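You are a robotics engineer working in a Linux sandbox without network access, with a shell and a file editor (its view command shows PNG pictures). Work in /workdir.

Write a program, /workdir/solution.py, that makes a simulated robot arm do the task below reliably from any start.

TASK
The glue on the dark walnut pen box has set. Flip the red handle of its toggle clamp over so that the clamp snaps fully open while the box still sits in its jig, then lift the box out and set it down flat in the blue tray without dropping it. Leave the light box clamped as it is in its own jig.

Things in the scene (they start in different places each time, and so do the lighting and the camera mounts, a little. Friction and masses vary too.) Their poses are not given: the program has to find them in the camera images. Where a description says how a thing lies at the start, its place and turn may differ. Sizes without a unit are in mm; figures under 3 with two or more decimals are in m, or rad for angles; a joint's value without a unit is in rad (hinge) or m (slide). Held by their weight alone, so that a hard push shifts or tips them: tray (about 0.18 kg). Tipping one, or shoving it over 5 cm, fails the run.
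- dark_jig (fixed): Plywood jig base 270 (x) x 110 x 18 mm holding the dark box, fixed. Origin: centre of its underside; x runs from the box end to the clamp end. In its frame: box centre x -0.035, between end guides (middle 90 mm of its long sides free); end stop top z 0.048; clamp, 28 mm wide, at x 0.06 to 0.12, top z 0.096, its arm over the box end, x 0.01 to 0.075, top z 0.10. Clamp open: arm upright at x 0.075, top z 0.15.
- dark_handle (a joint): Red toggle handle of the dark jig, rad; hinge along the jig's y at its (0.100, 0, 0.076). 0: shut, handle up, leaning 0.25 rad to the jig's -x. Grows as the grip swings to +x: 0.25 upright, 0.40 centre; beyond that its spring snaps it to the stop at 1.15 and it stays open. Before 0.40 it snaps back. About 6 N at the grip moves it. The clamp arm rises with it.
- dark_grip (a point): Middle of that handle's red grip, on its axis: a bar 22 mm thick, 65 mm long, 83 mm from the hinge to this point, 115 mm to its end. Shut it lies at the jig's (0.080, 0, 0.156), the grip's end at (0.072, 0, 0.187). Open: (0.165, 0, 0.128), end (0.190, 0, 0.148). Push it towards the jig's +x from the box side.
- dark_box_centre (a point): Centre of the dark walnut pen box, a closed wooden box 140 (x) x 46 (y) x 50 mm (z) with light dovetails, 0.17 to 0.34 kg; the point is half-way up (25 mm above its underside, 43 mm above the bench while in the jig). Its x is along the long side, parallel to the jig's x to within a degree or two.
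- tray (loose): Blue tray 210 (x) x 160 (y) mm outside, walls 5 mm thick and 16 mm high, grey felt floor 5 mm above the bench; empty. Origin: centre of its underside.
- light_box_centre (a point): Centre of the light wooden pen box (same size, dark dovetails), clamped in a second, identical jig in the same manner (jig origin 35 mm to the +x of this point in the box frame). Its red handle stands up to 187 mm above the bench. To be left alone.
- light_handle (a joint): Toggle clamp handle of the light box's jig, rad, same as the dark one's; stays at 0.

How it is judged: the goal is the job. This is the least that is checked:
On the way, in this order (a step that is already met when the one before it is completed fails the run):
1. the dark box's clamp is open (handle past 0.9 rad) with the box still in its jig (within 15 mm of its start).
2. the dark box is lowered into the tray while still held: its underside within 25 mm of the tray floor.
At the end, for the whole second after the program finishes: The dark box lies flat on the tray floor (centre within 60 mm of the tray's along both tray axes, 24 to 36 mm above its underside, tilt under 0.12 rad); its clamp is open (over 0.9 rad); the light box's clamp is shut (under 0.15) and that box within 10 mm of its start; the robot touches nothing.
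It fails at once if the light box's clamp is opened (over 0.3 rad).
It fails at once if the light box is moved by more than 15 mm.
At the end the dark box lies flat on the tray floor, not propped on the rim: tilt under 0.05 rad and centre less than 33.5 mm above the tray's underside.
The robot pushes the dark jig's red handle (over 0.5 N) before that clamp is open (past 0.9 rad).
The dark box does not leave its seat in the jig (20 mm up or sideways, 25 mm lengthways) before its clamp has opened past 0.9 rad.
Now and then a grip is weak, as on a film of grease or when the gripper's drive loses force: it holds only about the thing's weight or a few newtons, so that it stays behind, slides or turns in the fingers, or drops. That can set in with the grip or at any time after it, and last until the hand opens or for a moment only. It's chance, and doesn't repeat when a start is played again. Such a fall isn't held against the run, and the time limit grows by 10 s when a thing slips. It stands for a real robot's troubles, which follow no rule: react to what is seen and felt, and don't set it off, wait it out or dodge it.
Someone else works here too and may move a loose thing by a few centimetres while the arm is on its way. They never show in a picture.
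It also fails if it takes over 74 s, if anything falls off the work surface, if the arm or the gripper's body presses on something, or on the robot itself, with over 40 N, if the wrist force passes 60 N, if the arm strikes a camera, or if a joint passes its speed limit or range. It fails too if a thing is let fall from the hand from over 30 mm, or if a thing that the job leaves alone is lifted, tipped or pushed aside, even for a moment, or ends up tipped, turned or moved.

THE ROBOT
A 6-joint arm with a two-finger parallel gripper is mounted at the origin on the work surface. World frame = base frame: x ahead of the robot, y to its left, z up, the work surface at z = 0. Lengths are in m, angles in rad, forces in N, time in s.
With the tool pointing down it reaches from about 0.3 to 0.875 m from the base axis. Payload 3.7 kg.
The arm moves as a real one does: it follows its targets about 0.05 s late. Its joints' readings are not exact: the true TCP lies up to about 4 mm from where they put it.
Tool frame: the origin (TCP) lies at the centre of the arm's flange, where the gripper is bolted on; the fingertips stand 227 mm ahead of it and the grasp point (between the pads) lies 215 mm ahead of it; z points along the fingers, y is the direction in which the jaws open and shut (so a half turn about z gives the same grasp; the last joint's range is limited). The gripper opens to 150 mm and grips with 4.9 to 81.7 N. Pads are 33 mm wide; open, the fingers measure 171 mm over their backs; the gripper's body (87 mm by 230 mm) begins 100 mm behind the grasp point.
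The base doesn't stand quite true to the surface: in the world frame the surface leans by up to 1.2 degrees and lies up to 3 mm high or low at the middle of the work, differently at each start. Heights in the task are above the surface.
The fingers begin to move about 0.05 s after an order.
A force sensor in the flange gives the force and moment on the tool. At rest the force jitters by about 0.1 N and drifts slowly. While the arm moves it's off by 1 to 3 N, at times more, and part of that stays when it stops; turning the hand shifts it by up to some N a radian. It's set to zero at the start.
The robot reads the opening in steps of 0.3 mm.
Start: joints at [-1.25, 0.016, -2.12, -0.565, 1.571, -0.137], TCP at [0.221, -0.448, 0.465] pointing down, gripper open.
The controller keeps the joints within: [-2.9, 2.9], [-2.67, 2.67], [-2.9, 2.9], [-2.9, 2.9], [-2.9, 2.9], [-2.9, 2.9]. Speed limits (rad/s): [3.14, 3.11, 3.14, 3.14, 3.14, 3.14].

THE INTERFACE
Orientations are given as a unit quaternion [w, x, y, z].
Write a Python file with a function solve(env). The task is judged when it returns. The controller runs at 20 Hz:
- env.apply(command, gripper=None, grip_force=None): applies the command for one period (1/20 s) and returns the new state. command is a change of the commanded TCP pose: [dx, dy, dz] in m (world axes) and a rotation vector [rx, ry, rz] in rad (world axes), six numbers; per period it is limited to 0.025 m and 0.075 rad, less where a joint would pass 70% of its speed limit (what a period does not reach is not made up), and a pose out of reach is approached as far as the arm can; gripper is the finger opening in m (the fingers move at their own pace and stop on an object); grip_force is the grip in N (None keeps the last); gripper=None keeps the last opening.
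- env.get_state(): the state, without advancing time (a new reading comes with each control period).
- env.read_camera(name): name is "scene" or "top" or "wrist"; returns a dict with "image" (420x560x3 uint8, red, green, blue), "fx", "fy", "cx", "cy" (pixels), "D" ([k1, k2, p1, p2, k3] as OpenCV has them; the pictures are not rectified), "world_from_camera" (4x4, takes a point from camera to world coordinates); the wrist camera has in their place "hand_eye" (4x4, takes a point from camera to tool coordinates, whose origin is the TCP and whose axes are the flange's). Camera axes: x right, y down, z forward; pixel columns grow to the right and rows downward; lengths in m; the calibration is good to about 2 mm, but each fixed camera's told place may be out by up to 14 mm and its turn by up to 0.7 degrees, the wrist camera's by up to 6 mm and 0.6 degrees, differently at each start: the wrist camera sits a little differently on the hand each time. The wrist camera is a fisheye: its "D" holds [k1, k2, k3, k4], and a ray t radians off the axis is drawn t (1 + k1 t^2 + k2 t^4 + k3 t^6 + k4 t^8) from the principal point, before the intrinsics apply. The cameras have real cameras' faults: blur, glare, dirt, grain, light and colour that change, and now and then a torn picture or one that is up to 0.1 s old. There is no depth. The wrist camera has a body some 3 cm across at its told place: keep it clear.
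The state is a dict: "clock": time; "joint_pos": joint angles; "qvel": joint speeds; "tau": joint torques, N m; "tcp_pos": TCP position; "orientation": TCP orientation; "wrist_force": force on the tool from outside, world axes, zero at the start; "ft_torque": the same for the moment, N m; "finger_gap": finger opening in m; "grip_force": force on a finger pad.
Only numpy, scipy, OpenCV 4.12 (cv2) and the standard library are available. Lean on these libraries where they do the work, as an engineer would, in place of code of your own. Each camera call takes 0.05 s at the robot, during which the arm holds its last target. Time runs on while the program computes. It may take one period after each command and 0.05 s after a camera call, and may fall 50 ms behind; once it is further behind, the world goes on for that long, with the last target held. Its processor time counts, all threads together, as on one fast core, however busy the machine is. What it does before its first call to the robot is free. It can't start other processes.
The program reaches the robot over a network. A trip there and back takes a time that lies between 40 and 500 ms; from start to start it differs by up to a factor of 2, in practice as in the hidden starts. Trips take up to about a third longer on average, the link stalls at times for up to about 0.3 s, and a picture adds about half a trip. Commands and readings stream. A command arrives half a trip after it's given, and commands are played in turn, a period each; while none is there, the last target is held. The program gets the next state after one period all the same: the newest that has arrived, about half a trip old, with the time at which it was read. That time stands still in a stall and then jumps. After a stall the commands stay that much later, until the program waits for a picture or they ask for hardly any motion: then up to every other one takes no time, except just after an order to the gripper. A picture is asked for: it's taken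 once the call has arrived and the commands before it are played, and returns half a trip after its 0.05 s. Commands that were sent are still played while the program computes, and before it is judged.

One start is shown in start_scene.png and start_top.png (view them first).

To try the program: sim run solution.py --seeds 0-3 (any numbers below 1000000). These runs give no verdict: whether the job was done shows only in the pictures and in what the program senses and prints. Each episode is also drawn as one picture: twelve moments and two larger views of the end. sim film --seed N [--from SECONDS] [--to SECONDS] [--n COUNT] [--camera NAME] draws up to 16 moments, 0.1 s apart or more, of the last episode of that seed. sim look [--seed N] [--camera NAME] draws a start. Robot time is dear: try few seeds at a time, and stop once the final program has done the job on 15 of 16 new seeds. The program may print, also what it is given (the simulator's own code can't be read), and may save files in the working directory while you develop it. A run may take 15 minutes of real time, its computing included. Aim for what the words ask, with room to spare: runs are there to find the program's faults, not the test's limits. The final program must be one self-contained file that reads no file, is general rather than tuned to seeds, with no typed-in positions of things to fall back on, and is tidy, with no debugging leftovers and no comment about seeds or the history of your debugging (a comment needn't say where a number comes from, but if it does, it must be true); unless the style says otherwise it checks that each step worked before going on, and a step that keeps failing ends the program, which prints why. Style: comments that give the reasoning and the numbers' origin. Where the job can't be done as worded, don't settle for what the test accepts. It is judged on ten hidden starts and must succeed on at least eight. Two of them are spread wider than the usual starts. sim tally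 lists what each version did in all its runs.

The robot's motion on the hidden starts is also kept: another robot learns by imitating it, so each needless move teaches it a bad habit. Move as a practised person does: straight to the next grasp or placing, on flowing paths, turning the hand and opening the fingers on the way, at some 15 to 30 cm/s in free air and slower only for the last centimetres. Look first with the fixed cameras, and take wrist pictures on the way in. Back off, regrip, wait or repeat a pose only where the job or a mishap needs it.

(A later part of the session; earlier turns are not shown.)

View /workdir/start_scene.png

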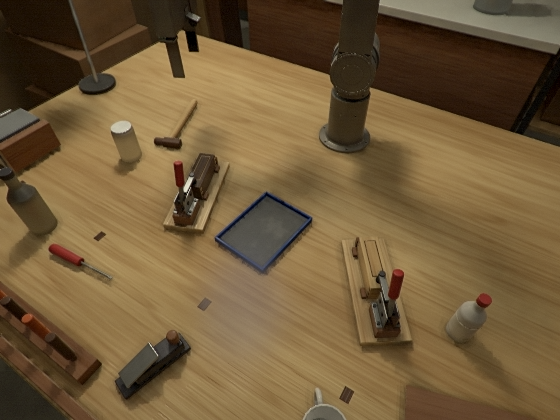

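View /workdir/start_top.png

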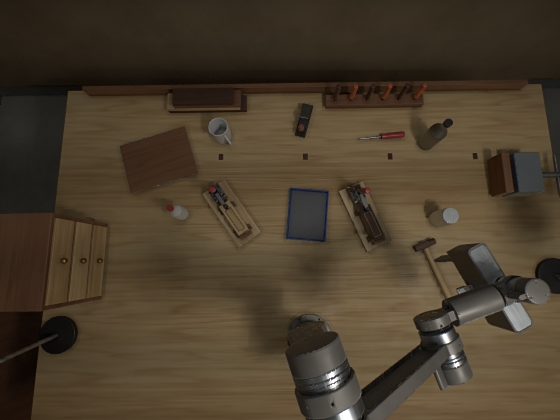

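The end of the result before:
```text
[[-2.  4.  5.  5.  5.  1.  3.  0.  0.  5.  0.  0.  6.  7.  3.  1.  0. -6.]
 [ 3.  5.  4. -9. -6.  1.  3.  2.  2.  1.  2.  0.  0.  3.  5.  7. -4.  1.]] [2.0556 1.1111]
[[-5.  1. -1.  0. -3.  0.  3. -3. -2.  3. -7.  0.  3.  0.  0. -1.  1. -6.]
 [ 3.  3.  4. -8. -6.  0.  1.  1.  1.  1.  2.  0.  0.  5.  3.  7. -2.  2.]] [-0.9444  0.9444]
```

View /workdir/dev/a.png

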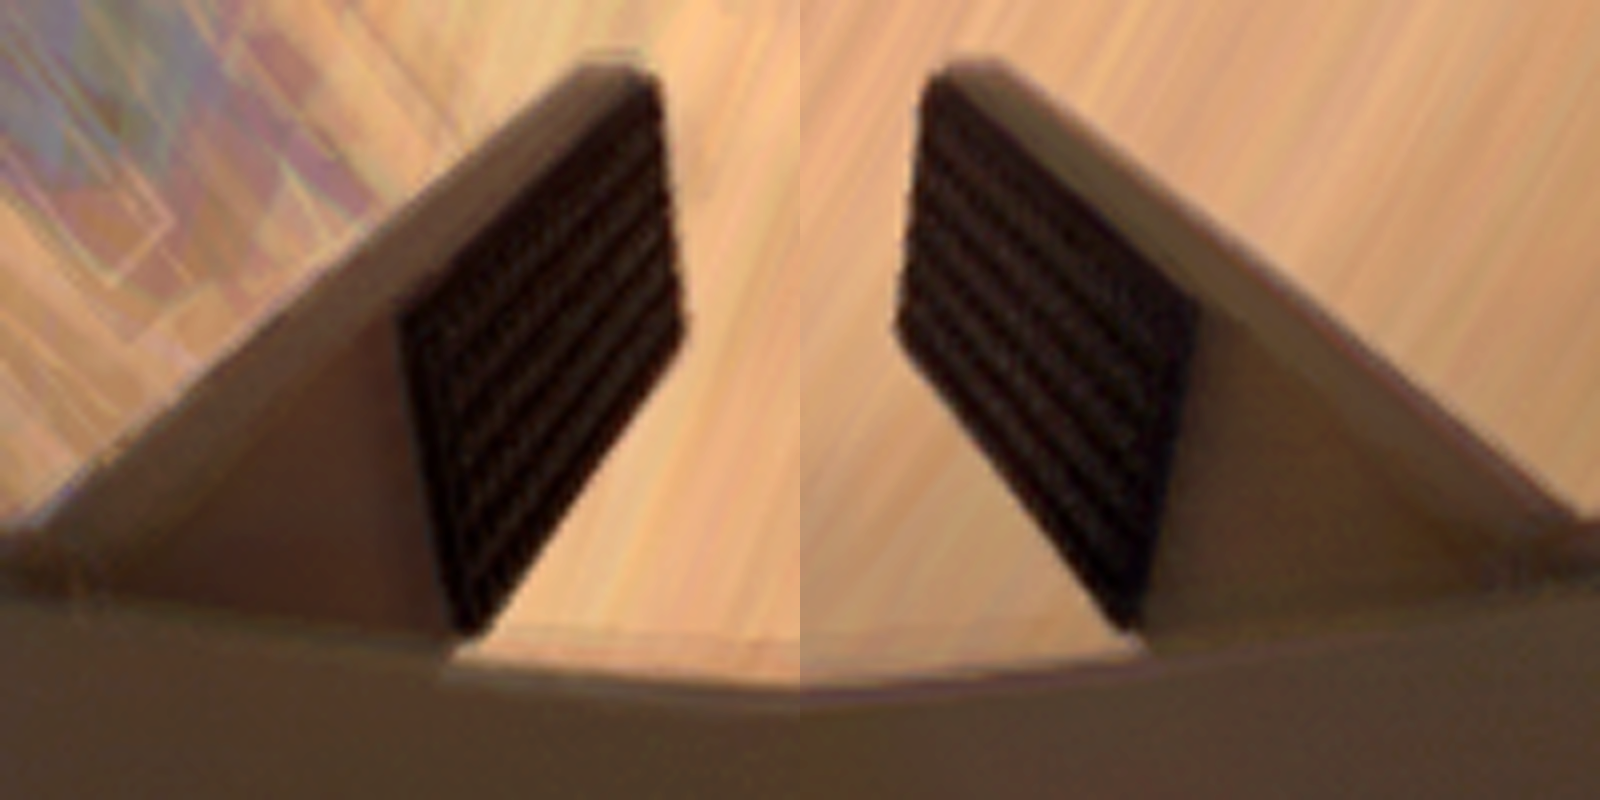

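```bash
cd /workdir; cat > dev/geo2.py <<'E'
import cv2,pickle,numpy as np
from scipy.spatial.transform import Rotation as Rot
from scipy.optimize import least_squares
np.set_printoptions(precision=4,suppress=True,linewidth=200)
log,pics=pickle.load(open('dev/ex1.pkl','rb'))
c=pics[0][1];H=np.array(c['hand_eye'])
def rays(uv):
    K=np.array([[c['fx'],0,c['cx']],[0,c['fy'],c['cy']],[0,0,1]])
    p=cv2.fisheye.undistortPoints(np.array(uv,float)[None],K,np.array(c['D']))[0]
    return np.c_[p,np.ones(len(p))]
def on(T,uv,ax,val):
    r=rays(uv)@T[:3,:3].T; return T[:3,3]+r*((val-T[ax,3])/r[:,ax])[:,None]
L=np.array([(660,78),(690,335),(480,635),(398,315)])/8+[115,225]-.44
R=(np.array([(925,78),(893,330),(1120,635),(1200,305)])-[800,0])/8+[360,225]-.44
print(on(H,L,1,-.075),on(H,R,1,.075),sep='\n')
L=np.array([(580,60),(30,520)])/8+[115,225]-.44
R=(np.array([(1000,60),(1580,515)])-[800,0])/8+[360,225]-.44
print(on(H,L,1,-.0855),on(H,R,1,.0855),sep='\n')
print('body',on(H,[(283,317),(200,313)],0,.0435),on(H,[(283,317),(200,313),(70,293),(513,293)],2,.115))
# jig from the view of pics[12]
def pnp(uv,X):
    ok,r,t=cv2.solvePnP(np.array(X,float),rays(uv)[:,:2].copy(),np.eye(3),None,flags=cv2.SOLVEPNP_SQPNP)
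    T=np.eye(4);T[:3,:3]=cv2.Rodrigues(r)[0];T[:3,3]=t[:,0];return np.linalg.inv(T)
f=lambda a:(np.array(a,float)-[800,0])/4+[290,90]-.375
T=pnp(f([(1203,182),(835,828),(1547,545),(1207,522)]),[(.135,.055,.018),(-.135,.055,.018),(.072,0,.187),(.035,.023,.068)]);print(T)
print('inlay',on(T,f([(1177,607),(1237,643),(1075,770),(1125,845)]),2,.068))
print('riser bottom',on(T,f([(1275,252),(1188,415)]),2,.018))
print('riser top',on(T,f([(1303,252),(1215,425)]),1,.03))
print('plate',on(T,f([(1395,300),(1308,470),(1452,343),(1370,510)]),2,.096))
print('arm',on(T,f([(1345,428),(1375,447),(1258,622)]),2,.1))
print('guide',on(T,f([(1120,468),(1087,520),(1105,535)]),2,.028))
E
python3 dev/geo2.py
```

```text
[[ 0.0152 -0.075   0.2246]
 [-0.0149 -0.075   0.2258]
 [-0.0146 -0.075   0.1607]
 [ 0.0165 -0.075   0.1566]]
[[ 0.0158  0.075   0.2219]
 [-0.0134  0.075   0.223 ]
 [-0.0139  0.075   0.1583]
 [ 0.0173  0.075   0.1558]]
[[ 0.0159 -0.0855  0.2283]
 [ 0.0173 -0.0855  0.1185]]
[[0.0164 0.0855 0.2264]
 [0.0177 0.0855 0.1168]]
body [[ 0.0435 -0.0031  0.0686]
 [ 0.0435 -0.022   0.0689]] [[ 0.0112 -0.0029  0.115 ]
 [ 0.0116 -0.0398  0.115 ]
 [ 0.0116 -0.1234  0.115 ]
 [ 0.0079  0.1387  0.115 ]]
[[ 0.2456 -0.6893 -0.6816  0.1982]
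 [-0.3318  0.6009 -0.7272  0.2709]
 [ 0.9108  0.4048 -0.0812 -0.0209]
 [ 0.      0.      0.      1.    ]]
inlay [[ 0.0246  0.0513  0.068 ]
 [ 0.0566  0.0944  0.068 ]
 [-0.0337  0.069   0.068 ]
 [ 0.0094  0.1223  0.068 ]]
riser bottom [[0.1517 0.1282 0.018 ]
 [0.1232 0.1323 0.018 ]]
riser top [[0.1231 0.03   0.0509]
 [0.0689 0.03   0.0545]]
plate [[ 0.1106 -0.0137  0.096 ]
 [ 0.0552  0.0032  0.096 ]
 [ 0.1233  0.034   0.096 ]
 [ 0.0792  0.0513  0.096 ]]
arm [[ 0.0714 -0.0012  0.1   ]
 [ 0.0822  0.0234  0.1   ]
 [ 0.0178  0.0328  0.1   ]]
guide [[0.0702 0.0713 0.028 ]
 [0.0523 0.0705 0.028 ]
 [0.0662 0.0917 0.028 ]]
```

```bash
cd /workdir; cat > dev/vis.py <<'E'
import itertools

import cv2
import numpy as np
from scipy.spatial.transform import Rotation

cv2.setNumThreads(1)

FINGERTIP = 0.227                       # ahead of the flange
BOX = np.array([0.140, 0.046, 0.050])
BOX_IN_JIG = np.array([-0.035, 0.0, 0.043])
GRIP_SHUT = np.array([0.080, 0.0, 0.156])
HINGE = np.array([0.100, 0.0, 0.076])
TRAY = np.array([0.210, 0.160, 0.016])
TRAY_FLOOR = 0.005


def frame(position=(0, 0, 0), rotvec=(0, 0, 0)):
    """The 4x4 pose with this position and rotation vector."""
    pose = np.eye(4)
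    pose[:3, :3] = cv2.Rodrigues(np.array(rotvec, float))[0]
    pose[:3, 3] = position
    return pose


def transform(pose, points):
    return np.asarray(points) @ pose[:3, :3].T + pose[:3, 3]


def heading(pose):
    return np.arctan2(pose[1, 0], pose[0, 0])


def wrap(angle, period=2 * np.pi):
    return (angle + period / 2) % period - period / 2


def unit(vectors):
    return vectors / (np.linalg.norm(vectors, axis=-1, keepdims=True) + 1e-9)


# ---- Models

COLOUR = {
    "bench": (0.0, 0.0, 0.0), "ply": (-0.1, -0.12, 0.0), "block": (-0.8, 0.3, -0.05),
    "steel": (-0.6, -0.25, 0.35), "red": (-0.7, 1.0, 0.35), "walnut": (-0.85, 0.1, 0.25),
    "maple": (0.0, 0.05, 0.0), "blue": (-0.7, -0.7, 1.1), "felt": (-0.35, -0.3, 0.45),
    "rubber": (-1.6, 0.0, 0.3),
}
SIDE_SHADE = 0.4
CORNERS = np.array(list(itertools.product((-1, 1), repeat=3)))


def block(colour, x, y, z, pose=np.eye(4), sharp=True):
    span = np.array([x, y, z]) / 1000
    return dict(pose=pose @ frame(span.mean(1)), half=np.ptp(span, axis=1) / 2, colour=COLOUR[colour], sharp=sharp)


class Model:
    def __init__(self, blocks, lines=()):
        self.poses = np.array([b["pose"] for b in blocks])
        self.halves = np.array([b["half"] for b in blocks])
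        self.colours = np.array([b["colour"] for b in blocks], np.float32)
        self.corners = np.array([transform(b["pose"], CORNERS * b["half"]) for b in blocks])
        edges = [(c[i], c[j]) for b, c in zip(blocks, self.corners) if b["sharp"]
                 for i, j in itertools.combinations(range(8), 2) if i ^ j in (1, 2, 4)]
        self.edge_points, self.edge_tangents = points_along(edges)

    def cast(self, eye, rays):
        turns = self.poses[:, :3, :3].transpose(0, 2, 1)
        start = np.einsum("bij,bj->bi", turns, eye - self.poses[:, :3, 3])[..., None].astype(np.float32)
        inverse = 1 / (turns.astype(np.float32) @ rays.T.astype(np.float32) + 1e-12)
        middle, reach = -start * inverse, self.halves[..., None].astype(np.float32) * np.abs(inverse)
        entries = middle - reach
        entry = entries.max(1)
        entry[(entry > (middle + reach).min(1)) | (entry < 0)] = np.inf
        hit, every = entry.argmin(0), np.arange(len(rays))
        depth = entry[hit, every]
        colour = self.colours[hit]
        colour[:, 0] -= SIDE_SHADE * (entries[hit, 2, every] < depth)
        colour[np.isinf(depth)] = 0
        return depth, colour, hit


def points_along(edges, spacing=0.005):
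    points, tangents = [], []
    for a, b in np.array(edges):
        n = int(np.linalg.norm(b - a) / spacing)
        points += [a + (b - a) * t for t in np.linspace(0, 1, n + 2)[1:-1]]
        tangents += [unit(b - a)] * n
    return np.array(points), np.array(tangents)


def ground(x, y, z=0):
    return block("bench", (-x, x), (-y, y), (z - 1, z), sharp=False)


def jig_model(wood, opened=False):
    lean = 1.15 - 0.25 if opened else -0.25
    handle = frame(HINGE, (0, lean, 0))
    arm = frame((0.075, 0, 0.086), (0, np.pi / 2 if opened else 0, 0))
    blocks = [ground(155, 75),
              block("ply", (-135, 135), (-55, 55), (0, 18)),
              block("block", (58, 128), (-28, 28), (18, 44)),
              block("steel", (60, 120), (-26, 26), (44, 47), sharp=False),
              block("steel", (60, 120), (-14, 14), (47, 96), sharp=False),
              block("steel", (-65, 0), (-6, 6), (0, 12), arm, sharp=False),
              block("red", (-10, 10), (-10, 10), (50, 115), handle, sharp=False),
              block("block", (-116, -105), (-23, 23), (18, 48), sharp=False)]
    blocks += [block("block", x, y, (18, 28), sharp=False) for x in ((-105, -80), (10, 35)) for y in ((-34, -24), (24, 34))]
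    if wood:
        blocks.append(block(wood, (-105, 35), (-23, 23), (18, 68)))
    return Model(blocks)


def tray_model():
    return Model([ground(120, 95), block("felt", (-100, 100), (-75, 75), (0, 5), sharp=False)]
                 + [block("blue", x, (-80, 80), (0, 16)) for x in ((-105, -100), (100, 105))]
                 + [block("blue", (-100, 100), y, (0, 16)) for y in ((-80, -75), (75, 80))])


DARK_JIG, LIGHT_JIG, OPEN_JIG = jig_model("walnut"), jig_model("maple"), jig_model("walnut", True)
TRAY_MODEL = tray_model()


class View:
    def __init__(self, shot, pose):
        K = np.array([[shot["fx"], 0, shot["cx"]], [0, shot["fy"], shot["cy"]], [0, 0, 1]])
        D = np.array(shot["D"], float)
        if "hand_eye" in shot:
            self.K = np.array([[260.0, 0, 400], [0, 260, 300], [0, 0, 1]])
            maps = cv2.fisheye.initUndistortRectifyMap(K, D, np.eye(3), self.K, (800, 420), cv2.CV_16SC2)
        else:
            self.K = K
            maps = cv2.initUndistortRectifyMap(K, D, None, K, shot["image"].shape[1::-1], cv2.CV_16SC2)
        image = cv2.GaussianBlur(shot["image"].astype(np.float32), (0, 0), 0.7)
        logs = cv2.log(image + np.float32(0.15 * image[::8, ::8].mean() + 2))
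        colours = cv2.transform(logs, np.float32([[0.33, 0.34, 0.33], [1, -1, 0], [0, -1, 1]]))
        self.image = cv2.remap(colours, *maps, cv2.INTER_LINEAR, borderMode=cv2.BORDER_REPLICATE)
        self.clear = cv2.remap(np.ones(image.shape[:2], np.uint8), *maps, cv2.INTER_NEAREST)
        self.pose = np.array(pose, float)
        self.raw = cv2.remap(shot["image"], *maps, cv2.INTER_LINEAR)  #DEV

    def project(self, points, pose=np.eye(4)):
        p = transform(np.linalg.solve(self.pose, pose), points) @ self.K.T
        return p[..., :2] / np.maximum(p[..., 2:], 1e-3)

    def rays(self, pixels, pose=np.eye(4)):
        camera = np.linalg.solve(pose, self.pose)
        return camera[:3, 3], unit(np.c_[pixels, np.ones(len(pixels))] @ np.linalg.inv(self.K).T @ camera[:3, :3].T)

    def at_height(self, pixels, z):
        eye, rays = self.rays(pixels)
        return eye + rays * (z - eye[2]) / rays[:, 2:]

    def sample(self, pixels):
        pixels = pixels.astype(np.float32)
        return (cv2.remap(self.image, pixels, None, cv2.INTER_LINEAR, borderMode=cv2.BORDER_REPLICATE),
                cv2.remap(self.clear, pixels, None, cv2.INTER_NEAREST))

    def hide(self, points, pose):
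        outline = cv2.convexHull(self.project(points, pose).round().astype(np.int32))
        cv2.fillConvexPoly(self.clear, outline, 0)


WEIGHT = np.float32([1, 1.5, 1.5])
SCATTER = np.random.default_rng(0).random((4000, 2))
_i = np.arange(6000)[:, None]
SCATTER = (_i * np.array([0.7548776662, 0.5698402910])) % 1


def render(view, model, pose, count):
    corner, size, angle = cv2.minAreaRect(view.project(model.corners.reshape(-1, 3), pose).astype(np.float32))
    a, b, _, d = cv2.boxPoints((corner, size, angle))
    eye, rays = view.rays(a + SCATTER[:count] @ np.array([b - a, d - a]), pose)
    depth, colour, part = model.cast(eye, rays)
    hit = np.isfinite(depth)
    return eye + rays[hit] * depth[hit, None], colour[hit], part[hit]


def match(view, model, pose, reach=0.0, turn=0.0, steps=(1, 1), count=500):
    points, expected, _ = render(view, model, pose, count)
    if len(points) < 20:
        return -1.0, pose
    shifts = np.linspace(-reach, reach, steps[0])
    x, y, yaw = (g.ravel() for g in np.meshgrid(shifts, shifts, np.linspace(-turn, turn, steps[1])))
    moves = np.tile(np.eye(4), (len(x), 1, 1))
    moves[:, :3, :3] = Rotation.from_rotvec(np.outer(yaw, (0, 0, 1))).as_matrix()
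    moves[:, 0, 3], moves[:, 1, 3] = x, y
    poses = pose @ moves
    p = (view.K @ (np.linalg.inv(view.pose) @ poses)[:, :3]).astype(np.float32) @ np.c_[points, np.ones(len(points))].T.astype(np.float32)
    seen, clear = view.sample((p[:, :2] / np.maximum(p[:, 2:], 1e-3)).transpose(0, 2, 1))
    clear = clear.astype(np.float32)[:, None]
    n = clear.sum(2) + 1e-3
    w2 = WEIGHT ** 2
    sum_seen, sum_expected = (clear @ seen)[:, 0], (clear @ expected)[:, 0]
    def covariance(a, b, sum_a, sum_b):
        return ((clear @ (a * b))[:, 0] - sum_a * sum_b / n) @ w2
    score = covariance(seen, expected, sum_seen, sum_expected) / np.sqrt(np.maximum(
        covariance(seen, seen, sum_seen, sum_seen) * covariance(expected, expected, sum_expected, sum_expected), 1e-3))
    score *= np.minimum(1, n[:, 0] / (0.35 * len(points)))
    best = score.argmax()
    return float(score[best]), poses[best]


def home_in(view, model, pose, reach, turn):
    while True:
        score, pose = match(view, model, pose, reach, turn, (7, 3), 600)
        if reach < 0.004:
            return score, pose
        reach, turn = reach / 2.5, turn / 2


def peaks(view, channel, count):
    sharp = cv2.GaussianBlur(channel, (0, 0), 1.5) - cv2.blur(channel, (41, 41))
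    rows, cols = np.nonzero(sharp == cv2.dilate(sharp, np.ones((31, 31))))
    found = []
    for i in np.argsort(-sharp[rows, cols]):
        r, c = rows[i], cols[i]
        top, left = max(r - 25, 0), max(c - 25, 0)
        labels = cv2.connectedComponents((sharp[top:r + 26, left:c + 26] >= 0.6 * sharp[r, c]).astype(np.uint8))[1]
        pixel = np.argwhere(labels == labels[r - top, c - left]).mean(0)[::-1] + (left, top)
        point = view.at_height(pixel[None], GRIP_SHUT[2])[0]
        if point[0] > 0 and 0.25 < np.hypot(*point[:2]) < 0.95:
            found.append(point)
            if len(found) == count:
                break
    return found


def jig_candidates(view):
    found = []
    for grip in peaks(view, view.image[..., 1] + 0.3 * view.image[..., 2], 6):
        guesses = [frame(grip, (0, 0, yaw)) @ frame(-GRIP_SHUT) for yaw in np.radians(np.arange(0, 360, 15))]
        for model in (DARK_JIG, LIGHT_JIG):
            pass
        score, pose = max((match(view, MID_JIG, g, 0.006, 0.09, (2, 3), 300) for g in guesses), key=lambda r: r[0])
        found.append((score, pose))
    return sorted(found, key=lambda r: -r[0])

COLOUR["mid"] = (-0.45, 0.08, 0.12)
MID_JIG = jig_model("mid")
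E
cat > dev/t1.py <<'E'
import sys,pickle,time;sys.path.insert(0,'dev')
from vis import *
np.set_printoptions(precision=3,suppress=True,linewidth=200)
for i in range(18):
    d=pickle.load(open(f'dev/start{i}.pkl','rb'))
    for n in ('scene','top'):
        t=time.process_time();v=View(d[n],d[n]['world_from_camera']);c=jig_candidates(v);t=time.process_time()-t
        o=''
        for s,p in c[:3]:
            a=home_in(v,DARK_JIG,p,.015,.1);b=home_in(v,LIGHT_JIG,p,.015,.1);p=max(a,b,key=lambda r:r[0])[1]
            o+=f' | {s:.2f} d{a[0]:.2f} l{b[0]:.2f} {p[0,3]:.3f} {p[1,3]:6.3f} {heading(p):5.2f}'
        print(i,n[:3],f'{t:.2f}',o)
E
OMP_NUM_THREADS=1 OPENBLAS_NUM_THREADS=1 python3 dev/t1.py
```

```text
0 sce 0.06  | 0.66 d0.73 l0.64 0.533  0.071  0.79 | 0.65 d0.59 l0.69 0.411  0.298 -0.09 | 0.44 d0.52 l0.39 0.615  0.509  2.78
0 top 0.06  | 0.58 d0.55 l0.66 0.389  0.316 -0.09 | 0.54 d0.65 l0.40 0.510  0.084  0.83 | 0.49 d0.45 l0.53 0.730 -0.326  0.86
1 sce 0.05  | 0.70 d0.63 l0.69 0.445 -0.097 -0.21 | 0.64 d0.74 l0.53 0.581  0.147 -0.65 | 0.53 d0.47 l0.52 0.406  0.577 -0.38
1 top 0.05  | 0.53 d0.47 l0.52 0.491  0.474  1.53 | 0.52 d0.57 l0.51 0.604  0.147 -0.65 | 0.49 d0.52 l0.51 0.469 -0.125  0.17
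2 sce 0.05  | 0.64 d0.74 l0.50 0.469 -0.292 -0.62 | 0.57 d0.49 l0.64 0.603  0.105 -0.28 | 0.50 d0.46 l0.52 0.618  0.533  2.60
2 top 0.05  | 0.52 d0.64 l0.36 0.469 -0.323 -0.62 | 0.44 d0.41 l0.47 0.741 -0.370  0.81 | 0.43 d0.47 l0.39 0.616  0.063  0.11
3 sce 0.05  | 0.71 d0.77 l0.71 0.345  0.355 -0.14 | 0.67 d0.58 l0.68 0.505 -0.128 -0.07 | 0.54 d0.48 l0.56 0.368  0.595 -0.76
3 top 0.05  | 0.53 d0.65 l0.45 0.351  0.353 -0.17 | 0.50 d0.55 l0.45 0.498 -0.153  0.26 | 0.49 d0.40 l0.46 0.497  0.484  2.43
4 sce 0.05  | 0.63 d0.77 l0.57 0.473 -0.279 -0.47 | 0.58 d0.53 l0.58 0.471  0.049 -0.43 | 0.51 d0.47 l0.55 0.341  0.552 -0.10
4 top 0.05  | 0.59 d0.68 l0.49 0.472 -0.266 -0.47 | 0.59 d0.55 l0.62 0.472  0.055 -0.43 | 0.43 d0.29 l0.43 0.793 -0.398  1.64
5 sce 0.05  | 0.68 d0.75 l0.61 0.468 -0.084  0.04 | 0.64 d0.54 l0.62 0.451  0.163 -0.28 | 0.49 d0.41 l0.44 0.614  0.504  2.93
5 top 0.05  | 0.52 d0.52 l0.43 0.468  0.455  0.73 | 0.51 d0.50 l0.53 0.708 -0.372  0.86 | 0.48 d0.39 l0.49 0.757 -0.067  2.02
6 sce 0.06  | 0.64 d0.77 l0.55 0.516 -0.299 -0.46 | 0.57 d0.50 l0.64 0.462  0.159  0.17 | 0.49 d0.57 l0.37 0.604  0.496  3.13
6 top 0.06  | 0.65 d0.72 l0.49 0.504 -0.306 -0.46 | 0.53 d0.48 l0.62 0.449  0.156  0.18 | 0.50 d0.41 l0.56 0.788 -0.339  1.68
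7 sce 0.06  | 0.66 d0.71 l0.60 0.504  0.279  0.07 | 0.60 d0.61 l0.66 0.404  0.078  0.15 | 0.54 d0.42 l0.47 0.535  0.548 -2.04
7 top 0.06  | 0.58 d0.65 l0.38 0.490  0.274  0.02 | 0.54 d0.49 l0.62 0.391  0.071  0.15 | 0.41 d0.34 l0.47 0.775 -0.345  1.36
8 sce 0.06  | 0.73 d0.81 l0.62 0.459  0.199 -0.43 | 0.72 d0.65 l0.75 0.523 -0.052 -0.26 | 0.52 d0.48 l0.51 0.837 -0.260  1.57
8 top 0.05  | 0.52 d0.46 l0.44 0.321  0.517  0.07 | 0.51 d0.63 l0.41 0.467  0.187 -0.38 | 0.47 d0.46 l0.54 0.532 -0.062 -0.22
9 sce 0.06  | 0.62 d0.64 l0.73 0.433  0.087  0.52 | 0.47 d0.47 l0.54 0.364  0.562 -0.35 | 0.34 d0.38 l0.28 0.866 -0.271  1.48
9 top 0.06  | 0.48 d0.63 l0.37 0.505  0.308  0.35 | 0.44 d0.38 l0.50 0.830 -0.380  1.73 | 0.43 d0.43 l0.50 0.453  0.084  0.54
10 sce 0.06  | 0.69 d0.73 l0.62 0.443  0.258 -0.04 | 0.66 d0.59 l0.71 0.536 -0.096 -0.19 | 0.44 d0.42 l0.37 0.595  0.496  3.02
10 top 0.06  | 0.60 d0.73 l0.49 0.444  0.246 -0.05 | 0.53 d0.45 l0.66 0.532 -0.108 -0.20 | 0.51 d0.40 l0.54 0.769 -0.354  1.28
11 sce 0.06  | 0.71 d0.74 l0.66 0.440  0.354  0.04 | 0.55 d0.54 l0.63 0.479  0.040 -0.05 | 0.41 d0.33 l0.29 0.828 -0.283  1.31
11 top 0.06  | 0.54 d0.59 l0.34 0.430  0.358  0.02 | 0.42 d0.44 l0.42 0.478  0.069 -0.36 | 0.34 d0.32 l0.40 0.624 -0.657 -2.82
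12 sce 0.06  | 0.71 d0.76 l0.70 0.480  0.323 -0.02 | 0.62 d0.52 l0.64 0.542  0.103 -0.52 | 0.49 d0.48 l0.57 0.420  0.579 -0.52
12 top 0.06  | 0.48 d0.41 l0.50 0.748 -0.334  0.79 | 0.43 d0.54 l0.34 0.498  0.325  0.01 | 0.42 d0.32 l0.47 0.504  0.612 -1.51
13 sce 0.06  | 0.61 d0.74 l0.56 0.490 -0.290 -0.52 | 0.56 d0.50 l0.57 0.424  0.127 -0.07 | 0.52 d0.46 l0.56 0.389  0.533 -0.17
13 top 0.06  | 0.39 d0.34 l0.40 0.538 -0.405  1.40 | 0.39 d0.38 l0.38 0.920 -0.108 -1.57 | 0.37 d0.32 l0.42 0.425  0.171 -0.55
14 sce 0.06  | 0.65 d0.67 l0.69 0.382  0.271  0.09 | 0.60 d0.72 l0.51 0.521  0.009 -0.20 | 0.46 d0.43 l0.39 0.419  0.641 -0.72
14 top 0.05  | 0.51 d0.46 l0.45 0.385  0.315 -0.40 | 0.47 d0.45 l0.33 0.417  0.653 -0.90 | 0.45 d0.41 l0.38 0.808 -0.355  1.88
15 sce 0.05  | 0.61 d0.65 l0.58 0.540  0.337  0.09 | 0.38 d0.39 l0.31 0.625  0.104 -2.21 | 0.28 d0.19 l0.29 0.450  0.505  0.00
15 top 0.06  | 0.53 d0.65 l0.38 0.519  0.318  0.07 | 0.48 d0.53 l0.45 0.491  0.026 -0.02 | 0.44 d0.35 l0.46 0.559 -0.630 -1.46
16 sce 0.05  | 0.70 d0.80 l0.63 0.554 -0.247 -0.46 | 0.64 d0.63 l0.71 0.523  0.301  0.09 | 0.59 d0.51 l0.59 0.396  0.594 -0.43
16 top 0.05  | 0.62 d0.72 l0.47 0.522 -0.244 -0.43 | 0.52 d0.47 l0.49 0.452  0.490  1.72 | 0.50 d0.56 l0.57 0.503  0.309  0.09
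17 sce 0.05  | 0.72 d0.64 l0.69 0.419  0.273  0.14 | 0.60 d0.69 l0.43 0.546 -0.109 -0.24 | 0.47 d0.40 l0.29 0.438  0.636 -1.50
17 top 0.05  | 0.53 d0.46 l0.57 0.750 -0.323  0.90 | 0.46 d0.59 l0.28 0.544 -0.115 -0.21 | 0.44 d0.45 l0.42 0.403  0.645 -1.22
```

```bash
cd /workdir; cat >> dev/vis.py <<'E'


def fit_edges(view, pose, points, tangents, steps, sigma, reach=(4, 3, 2, 2)):
    guess = pose
    for span in reach:
        pixels = view.project(points, pose)
        along = unit(view.project(points + 0.001 * tangents, pose) - pixels)
        normals = along[:, ::-1] * (-1, 1)
        offsets = np.arange(-span - 1, span + 1.1, 0.5)
        seen, clear = view.sample(pixels[:, None] + offsets[:, None] * normals[:, None])
        slope = np.einsum("nkc,nc->nk", seen[:, 3:] - seen[:, :-3], unit(steps * WEIGHT) * WEIGHT)
        offsets = offsets[3:] - 0.75
        k = slope[:, 1:-1].argmax(1) + 1
        before, peak, after = (slope[np.arange(len(k)), k + i] for i in (-1, 0, 1))
        good = clear.all(1) & (peak > np.maximum(np.maximum(before, after), 0.04))
        if good.sum() < 12:
            return pose, 0.0
        error = offsets[k] + 0.25 * (before - after) / np.minimum(before - 2 * peak + after, -1e-6)
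        J = np.stack([((view.project(points, pose @ frame(d[:3], d[3:])) - pixels) * normals).sum(1) / 1e-4
                      for d in 1e-4 * np.eye(6)], 1)[good]
        moved = np.linalg.solve(guess, pose)
        moved = np.r_[moved[:3, 3], cv2.Rodrigues(moved[:3, :3])[0].ravel()]
        strength, prior, step = np.minimum(peak[good] / 0.25, 1) / 2, 1 / np.square(sigma), np.zeros(6)
        for scale in (3, 1.5, 0.8, 0.6):
            w = strength / (1 + ((error[good] - J @ step) / scale) ** 2)
            step = np.linalg.solve((J.T * w) @ J + np.diag(prior), (J.T * w) @ error[good] - prior * moved)
        pose = pose @ frame(step[:3], step[3:])
    return pose, (np.abs(error[good] - J @ step) < 0.8).sum() / max(clear.all(1).sum(), 1)


def visible_edges(view, model, pose):
    points, tangents = model.edge_points, model.edge_tangents
    pixels = view.project(points, pose)
    normals = unit(view.project(points + 0.001 * tangents, pose) - pixels)[:, ::-1] * (-1, 1)
    eye, rays = view.rays(np.vstack([pixels - 0.7 * normals, pixels + 0.7 * normals]), pose)
    depth, colour, _ = model.cast(eye, rays)
    steps = colour[len(points):] - colour[:len(points)]
    nearest = depth.reshape(2, -1).min(0)
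    shown = (nearest > np.linalg.norm(points - eye, axis=1) - 0.005) & (np.linalg.norm(steps * WEIGHT, axis=1) > 0.15)
    return points[shown], tangents[shown], steps[shown]


def refine(view, model, pose, sigma=(0.02, 0.02, 0.01, 0.012, 0.012, 0.1)):
    return fit_edges(view, pose, *visible_edges(view, model, pose), sigma)
E
cat > dev/draw.py <<'E'
import cv2,numpy as np,itertools
def overlay(v,model,pose,size=500,extra=None,wire=True):
    c=v.project(model.corners.reshape(-1,3),pose); lo,hi=c.min(0),c.max(0); m=(lo+hi)/2; s=size/min((hi-lo).max()*1.05,420)
    A=np.array([[s,0,size/2-s*m[0]],[0,s,size/2-s*m[1]]])
    im=cv2.warpAffine(v.raw[...,::-1].copy(),A,(size,size),flags=cv2.INTER_CUBIC)
    im=cv2.convertScaleAbs(im,alpha=min(3,130/max(im.mean(),1)))
    im[cv2.warpAffine(v.clear,A,(size,size))==0]//=2
    pts=[]
    for C in model.corners[1 if len(model.corners)>2 else 0:]:
        for i,j in itertools.combinations(range(8),2):
            if i^j in(1,2,4): pts+=list(np.linspace(C[i],C[j],max(2,int(np.linalg.norm(C[i]-C[j])/.004))))
    pts=np.array(pts); px=v.project(pts,pose); eye,r=v.rays(px,pose); d=model.cast(eye,r)[0]
    ok=d>np.linalg.norm(pts-eye,axis=1)-.002
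    if wire:
      for p in px[ok]@A[:,:2].T+A[:,2]: cv2.circle(im,tuple(int(x) for x in np.clip(p*16,-1e5,1e5)),12,(0,255,0),-1,cv2.LINE_AA,4)
    if extra: cv2.putText(im,extra,(5,18),0,.55,(255,255,255),2)
    return im
def sheet(ims,w,fn='dev/a.png'):
    ims=list(ims)+[ims[0]*0]*(-len(ims)%w); cv2.imwrite(fn,np.vstack([np.hstack(ims[k:k+w]) for k in range(0,len(ims),w)]))
E
cat > dev/t2.py <<'E'
import sys,pickle,time;sys.path.insert(0,'dev')
from vis import *
from draw import *
np.set_printoptions(precision=4,suppress=True,linewidth=200)
log,pics=pickle.load(open('dev/ex1.pkl','rb'))
ims=[]
for i,m,g in [(3,LIGHT_JIG,0),(6,LIGHT_JIG,0),(7,LIGHT_JIG,0),(12,DARK_JIG,1)]:
    n,c,s=pics[i]
    T=frame(s['tcp_pos'],Rotation.from_quat(s['orientation'],scalar_first=True).as_rotvec())
    v=View(c,T@c['hand_eye']); v.clear[385:]=0
    p=[frame((.424,.127,0),(0,0,-.07)),frame((.49,-.29,0),(0,0,-.52))][g]
    t=time.time();sc,p=home_in(v,m,p,.03,.1);t1=time.time(); p,q=refine(v,m,p);p,q=refine(v,m,p);print(sc,q,p[:3,3],Rotation.from_matrix(p[:3,:3]).as_rotvec(),t1-t,time.time()-t1)
    ims.append(overlay(v,m,p,900))
sheet(ims,2)
E
export OMP_NUM_THREADS=1 OPENBLAS_NUM_THREADS=1; python3 dev/t2.py
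```

View /workdir/dev/a.png

```text
0.6496526598930359 0.41403508771929826 [ 0.4256  0.1301 -0.0049] [-0.0037 -0.0044 -0.0804] 0.006192922592163086 0.005092144012451172
0.6502853035926819 0.42402826855123676 [ 0.4263  0.1304 -0.0057] [-0.0039  0.0054 -0.0838] 0.005805492401123047 0.005057811737060547
0.7019699811935425 0.3755274261603376 [ 0.4269  0.1304 -0.0071] [ 0.0003  0.0011 -0.0845] 0.005366802215576172 0.004960536956787109
0.6324148178100586 0.3157894736842105 [ 0.4897 -0.2857  0.0055] [ 0.0146 -0.0044 -0.5051] 0.005821943283081055 0.0051000118255615234
```

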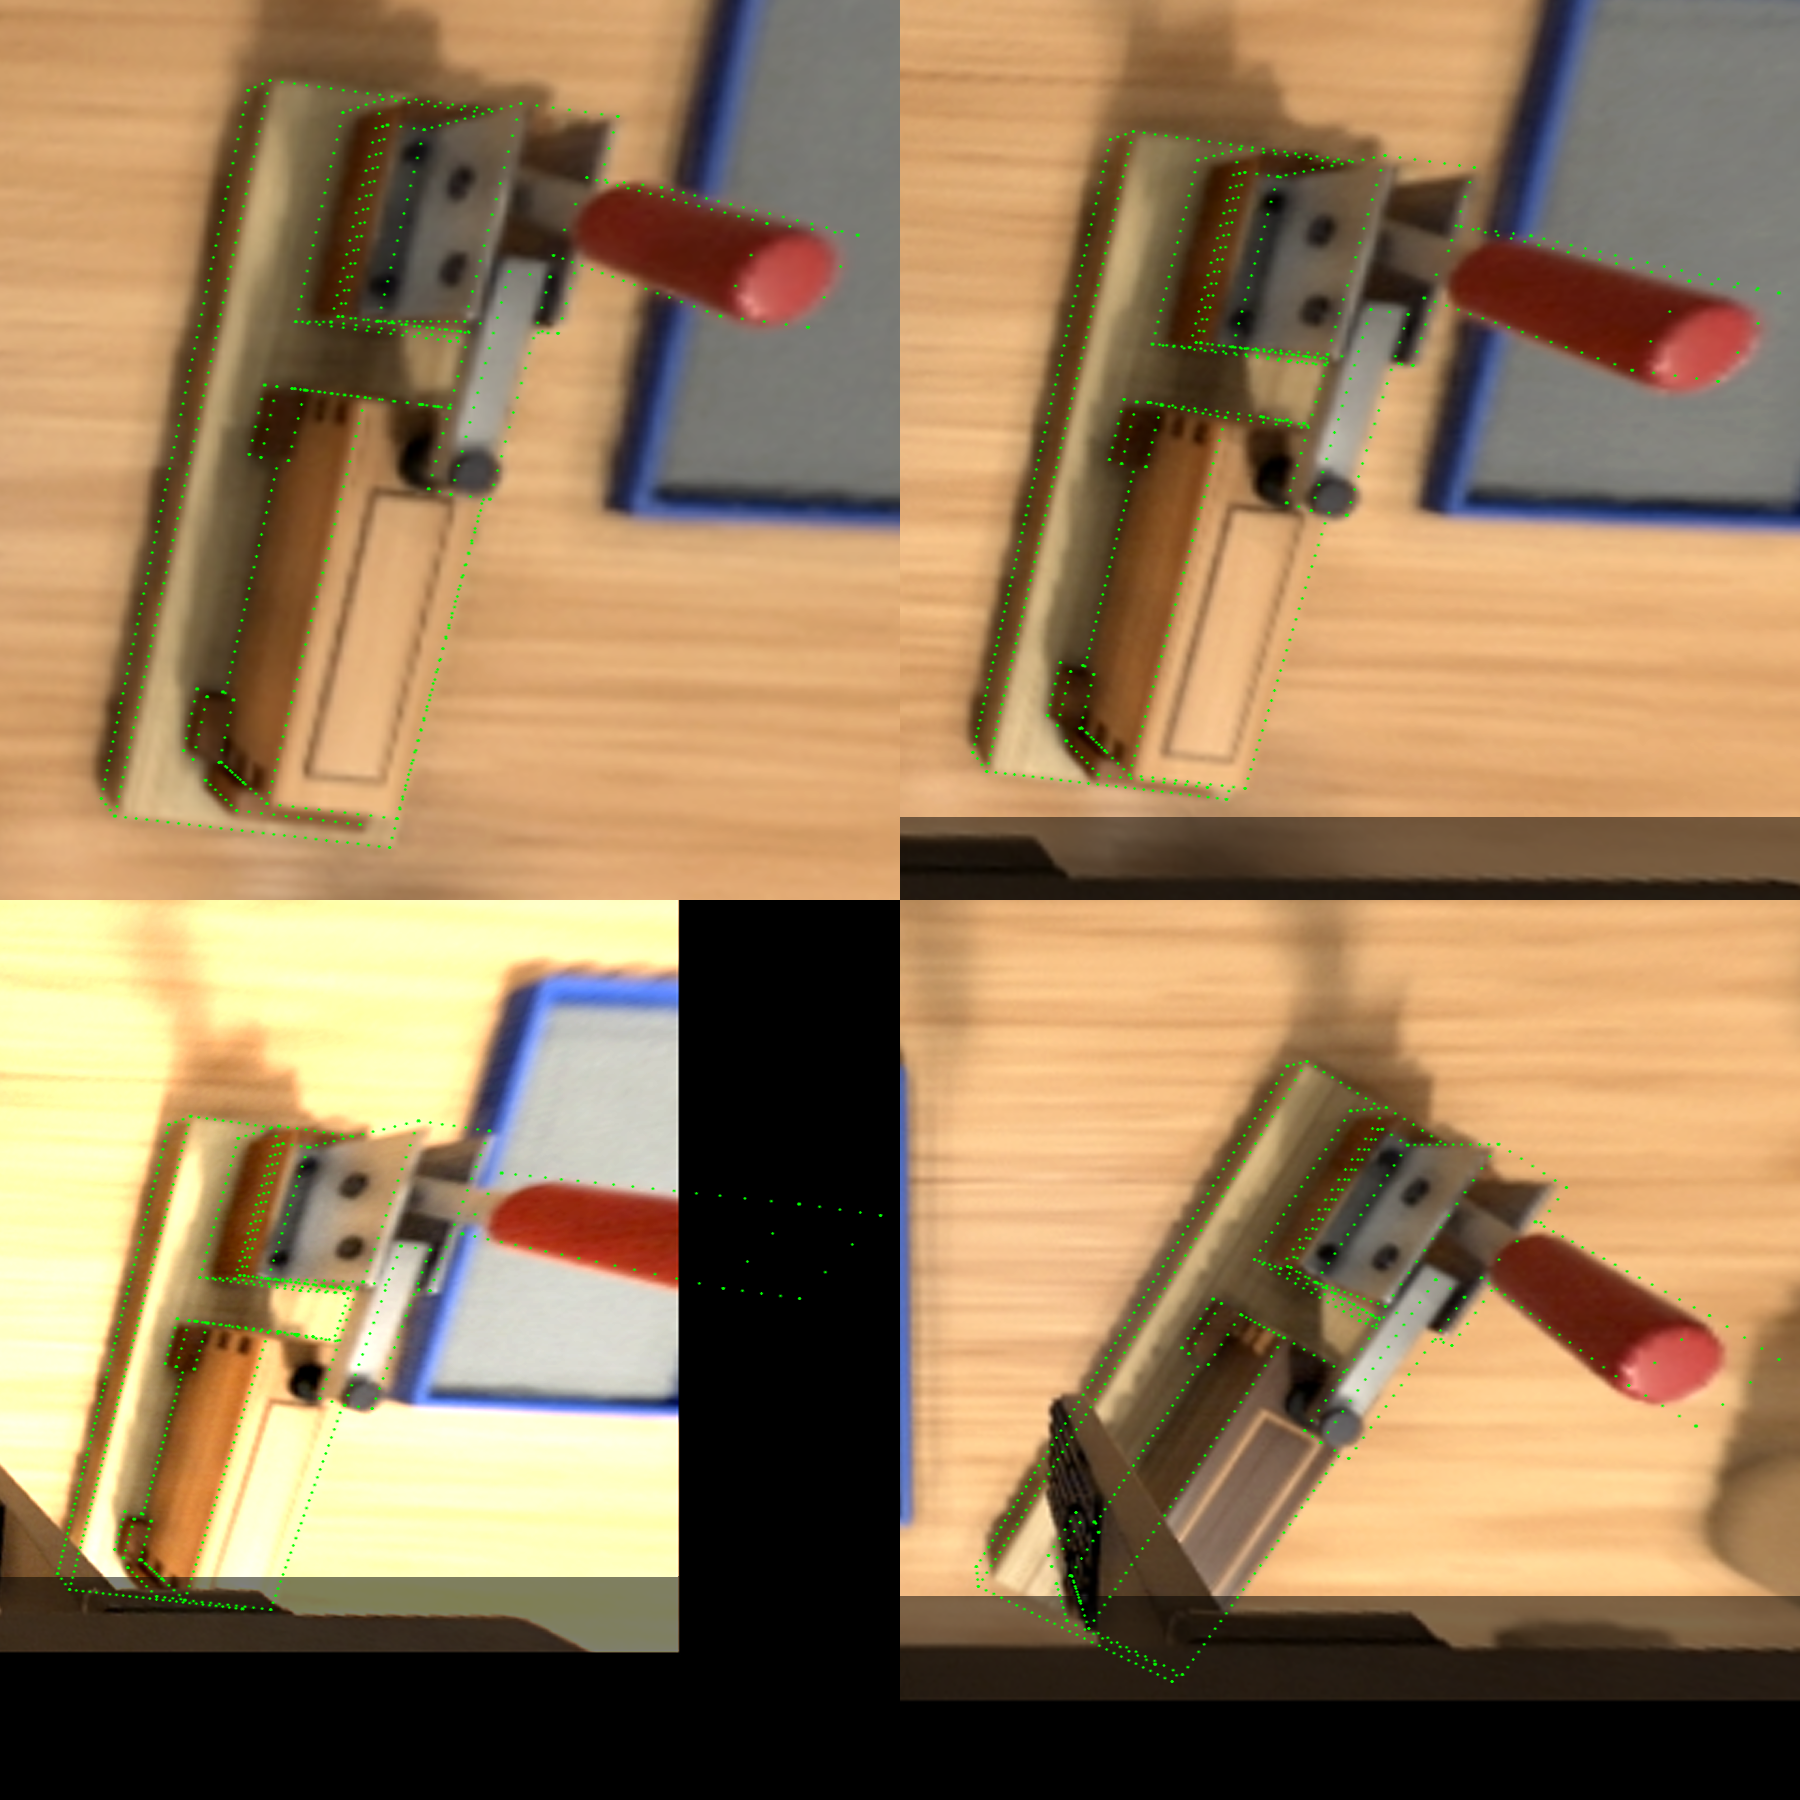

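```bash
cd /workdir; sed -i 's/(58, 128), (-28, 28), (18, 44)/(59, 127), (-25, 25), (18, 44)/; s/(60, 120), (-26, 26), (44, 47)/(60, 120), (-23, 23), (44, 47)/' dev/vis.py
cat >> dev/t2.py <<'E'
    
ims=[]
for i,m,g in [(3,LIGHT_JIG,0),(6,LIGHT_JIG,0),(12,DARK_JIG,1)]:
    n,c,s=pics[i]
    T=frame(s['tcp_pos'],Rotation.from_quat(s['orientation'],scalar_first=True).as_rotvec())
    v=View(c,T@c['hand_eye']); v.clear[385:]=0
    p=[frame((.424,.127,0),(0,0,-.07)),frame((.49,-.29,0),(0,0,-.52))][g]
    sc,p=home_in(v,m,p,.03,.1); p,q=refine(v,m,p);p,q=refine(v,m,p)
    ys=np.arange(-30,30.1,.5);xs=np.arange(-120,45,.5)
    P=np.stack([*np.meshgrid(xs/1000,ys/1000),np.full((len(ys),len(xs)),.068)],-1)
    L=v.sample(v.project(P,p))[0][...,0]*(1 if g else -1)
    from scipy.signal import find_peaks
    a=L[:,160:230].mean(1);b=L[50:70].mean(0)
    print(ys[find_peaks(a,prominence=.05)[0]],xs[find_peaks(b,prominence=.05)[0]])
acc={}
for i in range(18):
    d=pickle.load(open(f'dev/start{i}.pkl','rb'))
    v=View(d['scene'],d['scene']['world_from_camera'])
    for s,p in jig_candidates(v)[:2]:
        if s<.55: continue
        a=home_in(v,DARK_JIG,p,.015,.1);b=home_in(v,LIGHT_JIG,p,.015,.1);m=DARK_JIG if a[0]-b[0]>.03 else LIGHT_JIG
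        p=refine(v,m,max(a,b,key=lambda r:r[0])[1])[0]
        pts,col,part=render(v,m,p,4000); seen=v.sample(v.project(pts,p)[None])[0][0]; seen-=np.median(seen[part==0],0)
        side=col[:,0]<m.colours[part,0]-.1
        for k in set(part):
            for sd in (0,1):
                q=(part==k)&(side==sd)
                if q.sum()>5: acc.setdefault((int(k),sd,m is DARK_JIG and k==12),[]).append(seen[q].mean(0))
for k in sorted(acc): print(k,np.mean(acc[k],0).round(2),np.std(acc[k],0).round(2))
E
export OMP_NUM_THREADS=1 OPENBLAS_NUM_THREADS=1; python3 dev/t2.py
```

```text
0.6514356136322021 0.4626334519572954 [ 0.4263  0.1305 -0.0028] [-0.0069 -0.0043 -0.0851] 0.007271766662597656 0.0055162906646728516
0.6548551321029663 0.4265232974910394 [ 0.4264  0.1309 -0.0036] [-0.0083 -0.0046 -0.0839] 0.00570225715637207 0.004971504211425781
0.6623979806900024 0.37339055793991416 [ 0.4271  0.1312 -0.0052] [-0.0087 -0.0006 -0.0851] 0.006146669387817383 0.005017757415771484
0.6402740478515625 0.3770491803278688 [ 0.4894 -0.2858  0.0061] [ 0.0116 -0.0042 -0.5102] 0.0060651302337646484 0.00536799430847168
[-13.  13.] [-108.5  -93.    21.5]
[-13.5  13. ] [-108.   -93.5   20.5]
[-13.5  12.5] [-100.   -56.     7.5]
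(0, 0, np.False_) [-0.03 -0.    0.  ] [0.03 0.   0.01]
(0, 1, np.False_) [ 0.06  0.   -0.  ] [0.07 0.01 0.01]
(1, 0, np.False_) [-0.05 -0.04  0.02] [0.08 0.02 0.02]
(1, 1, np.False_) [-0.3   0.02 -0.04] [0.14 0.02 0.04]
(2, 0, np.False_) [-0.43  0.06  0.03] [0.11 0.04 0.06]
(2, 1, np.False_) [-0.52  0.09 -0.02] [0.14 0.04 0.09]
(3, 0, np.False_) [-0.31 -0.1   0.2 ] [0.18 0.06 0.04]
(3, 1, np.False_) [-0.38  0.04  0.07] [0.13 0.04 0.06]
(4, 0, np.False_) [-0.5  -0.07  0.19] [0.16 0.07 0.03]
(4, 1, np.False_) [-0.54 -0.04  0.17] [0.18 0.06 0.04]
(5, 0, np.False_) [-0.14 -0.11  0.2 ] [0.26 0.05 0.04]
(5, 1, np.False_) [-0.22 -0.1   0.19] [0.28 0.05 0.03]
(6, 0, np.False_) [-0.21  0.45  0.16] [0.17 0.11 0.05]
(6, 1, np.False_) [-0.5   0.44  0.13] [0.14 0.1  0.06]
(7, 0, np.False_) [-0.27  0.08 -0.  ] [0.15 0.03 0.03]
(7, 1, False) [-0.59  0.13 -0.01] [0.18 0.05 0.07]
(8, 0, np.False_) [-0.35  0.05  0.02] [0.22 0.04 0.05]
(8, 1, np.False_) [-0.64  0.01 -0.02] [0.03 0.03 0.07]
(9, 0, False) [-0.48  0.08  0.03] [0.2  0.06 0.08]
(9, 1, False) [-0.46  0.06 -0.01] [0.18 0.06 0.07]
(10, 0, np.False_) [-0.51  0.05  0.02] [0.26 0.03 0.07]
(10, 1, np.False_) [-0.58  0.03 -0.  ] [0.17 0.03 0.06]
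(11, 0, False) [-0.51  0.08  0.02] [0.17 0.05 0.07]
(11, 1, False) [-0.5   0.05 -0.  ] [0.15 0.05 0.07]
(12, 0, False) [ 0.02 -0.    0.02] [0.08 0.02 0.01]
(12, 0, np.True_) [-0.47  0.05  0.09] [0.14 0.04 0.04]
(12, 1, False) [-0.33  0.04 -0.01] [0.13 0.04 0.05]
(12, 1, np.True_) [-0.76  0.08  0.09] [0.16 0.07 0.07]
```

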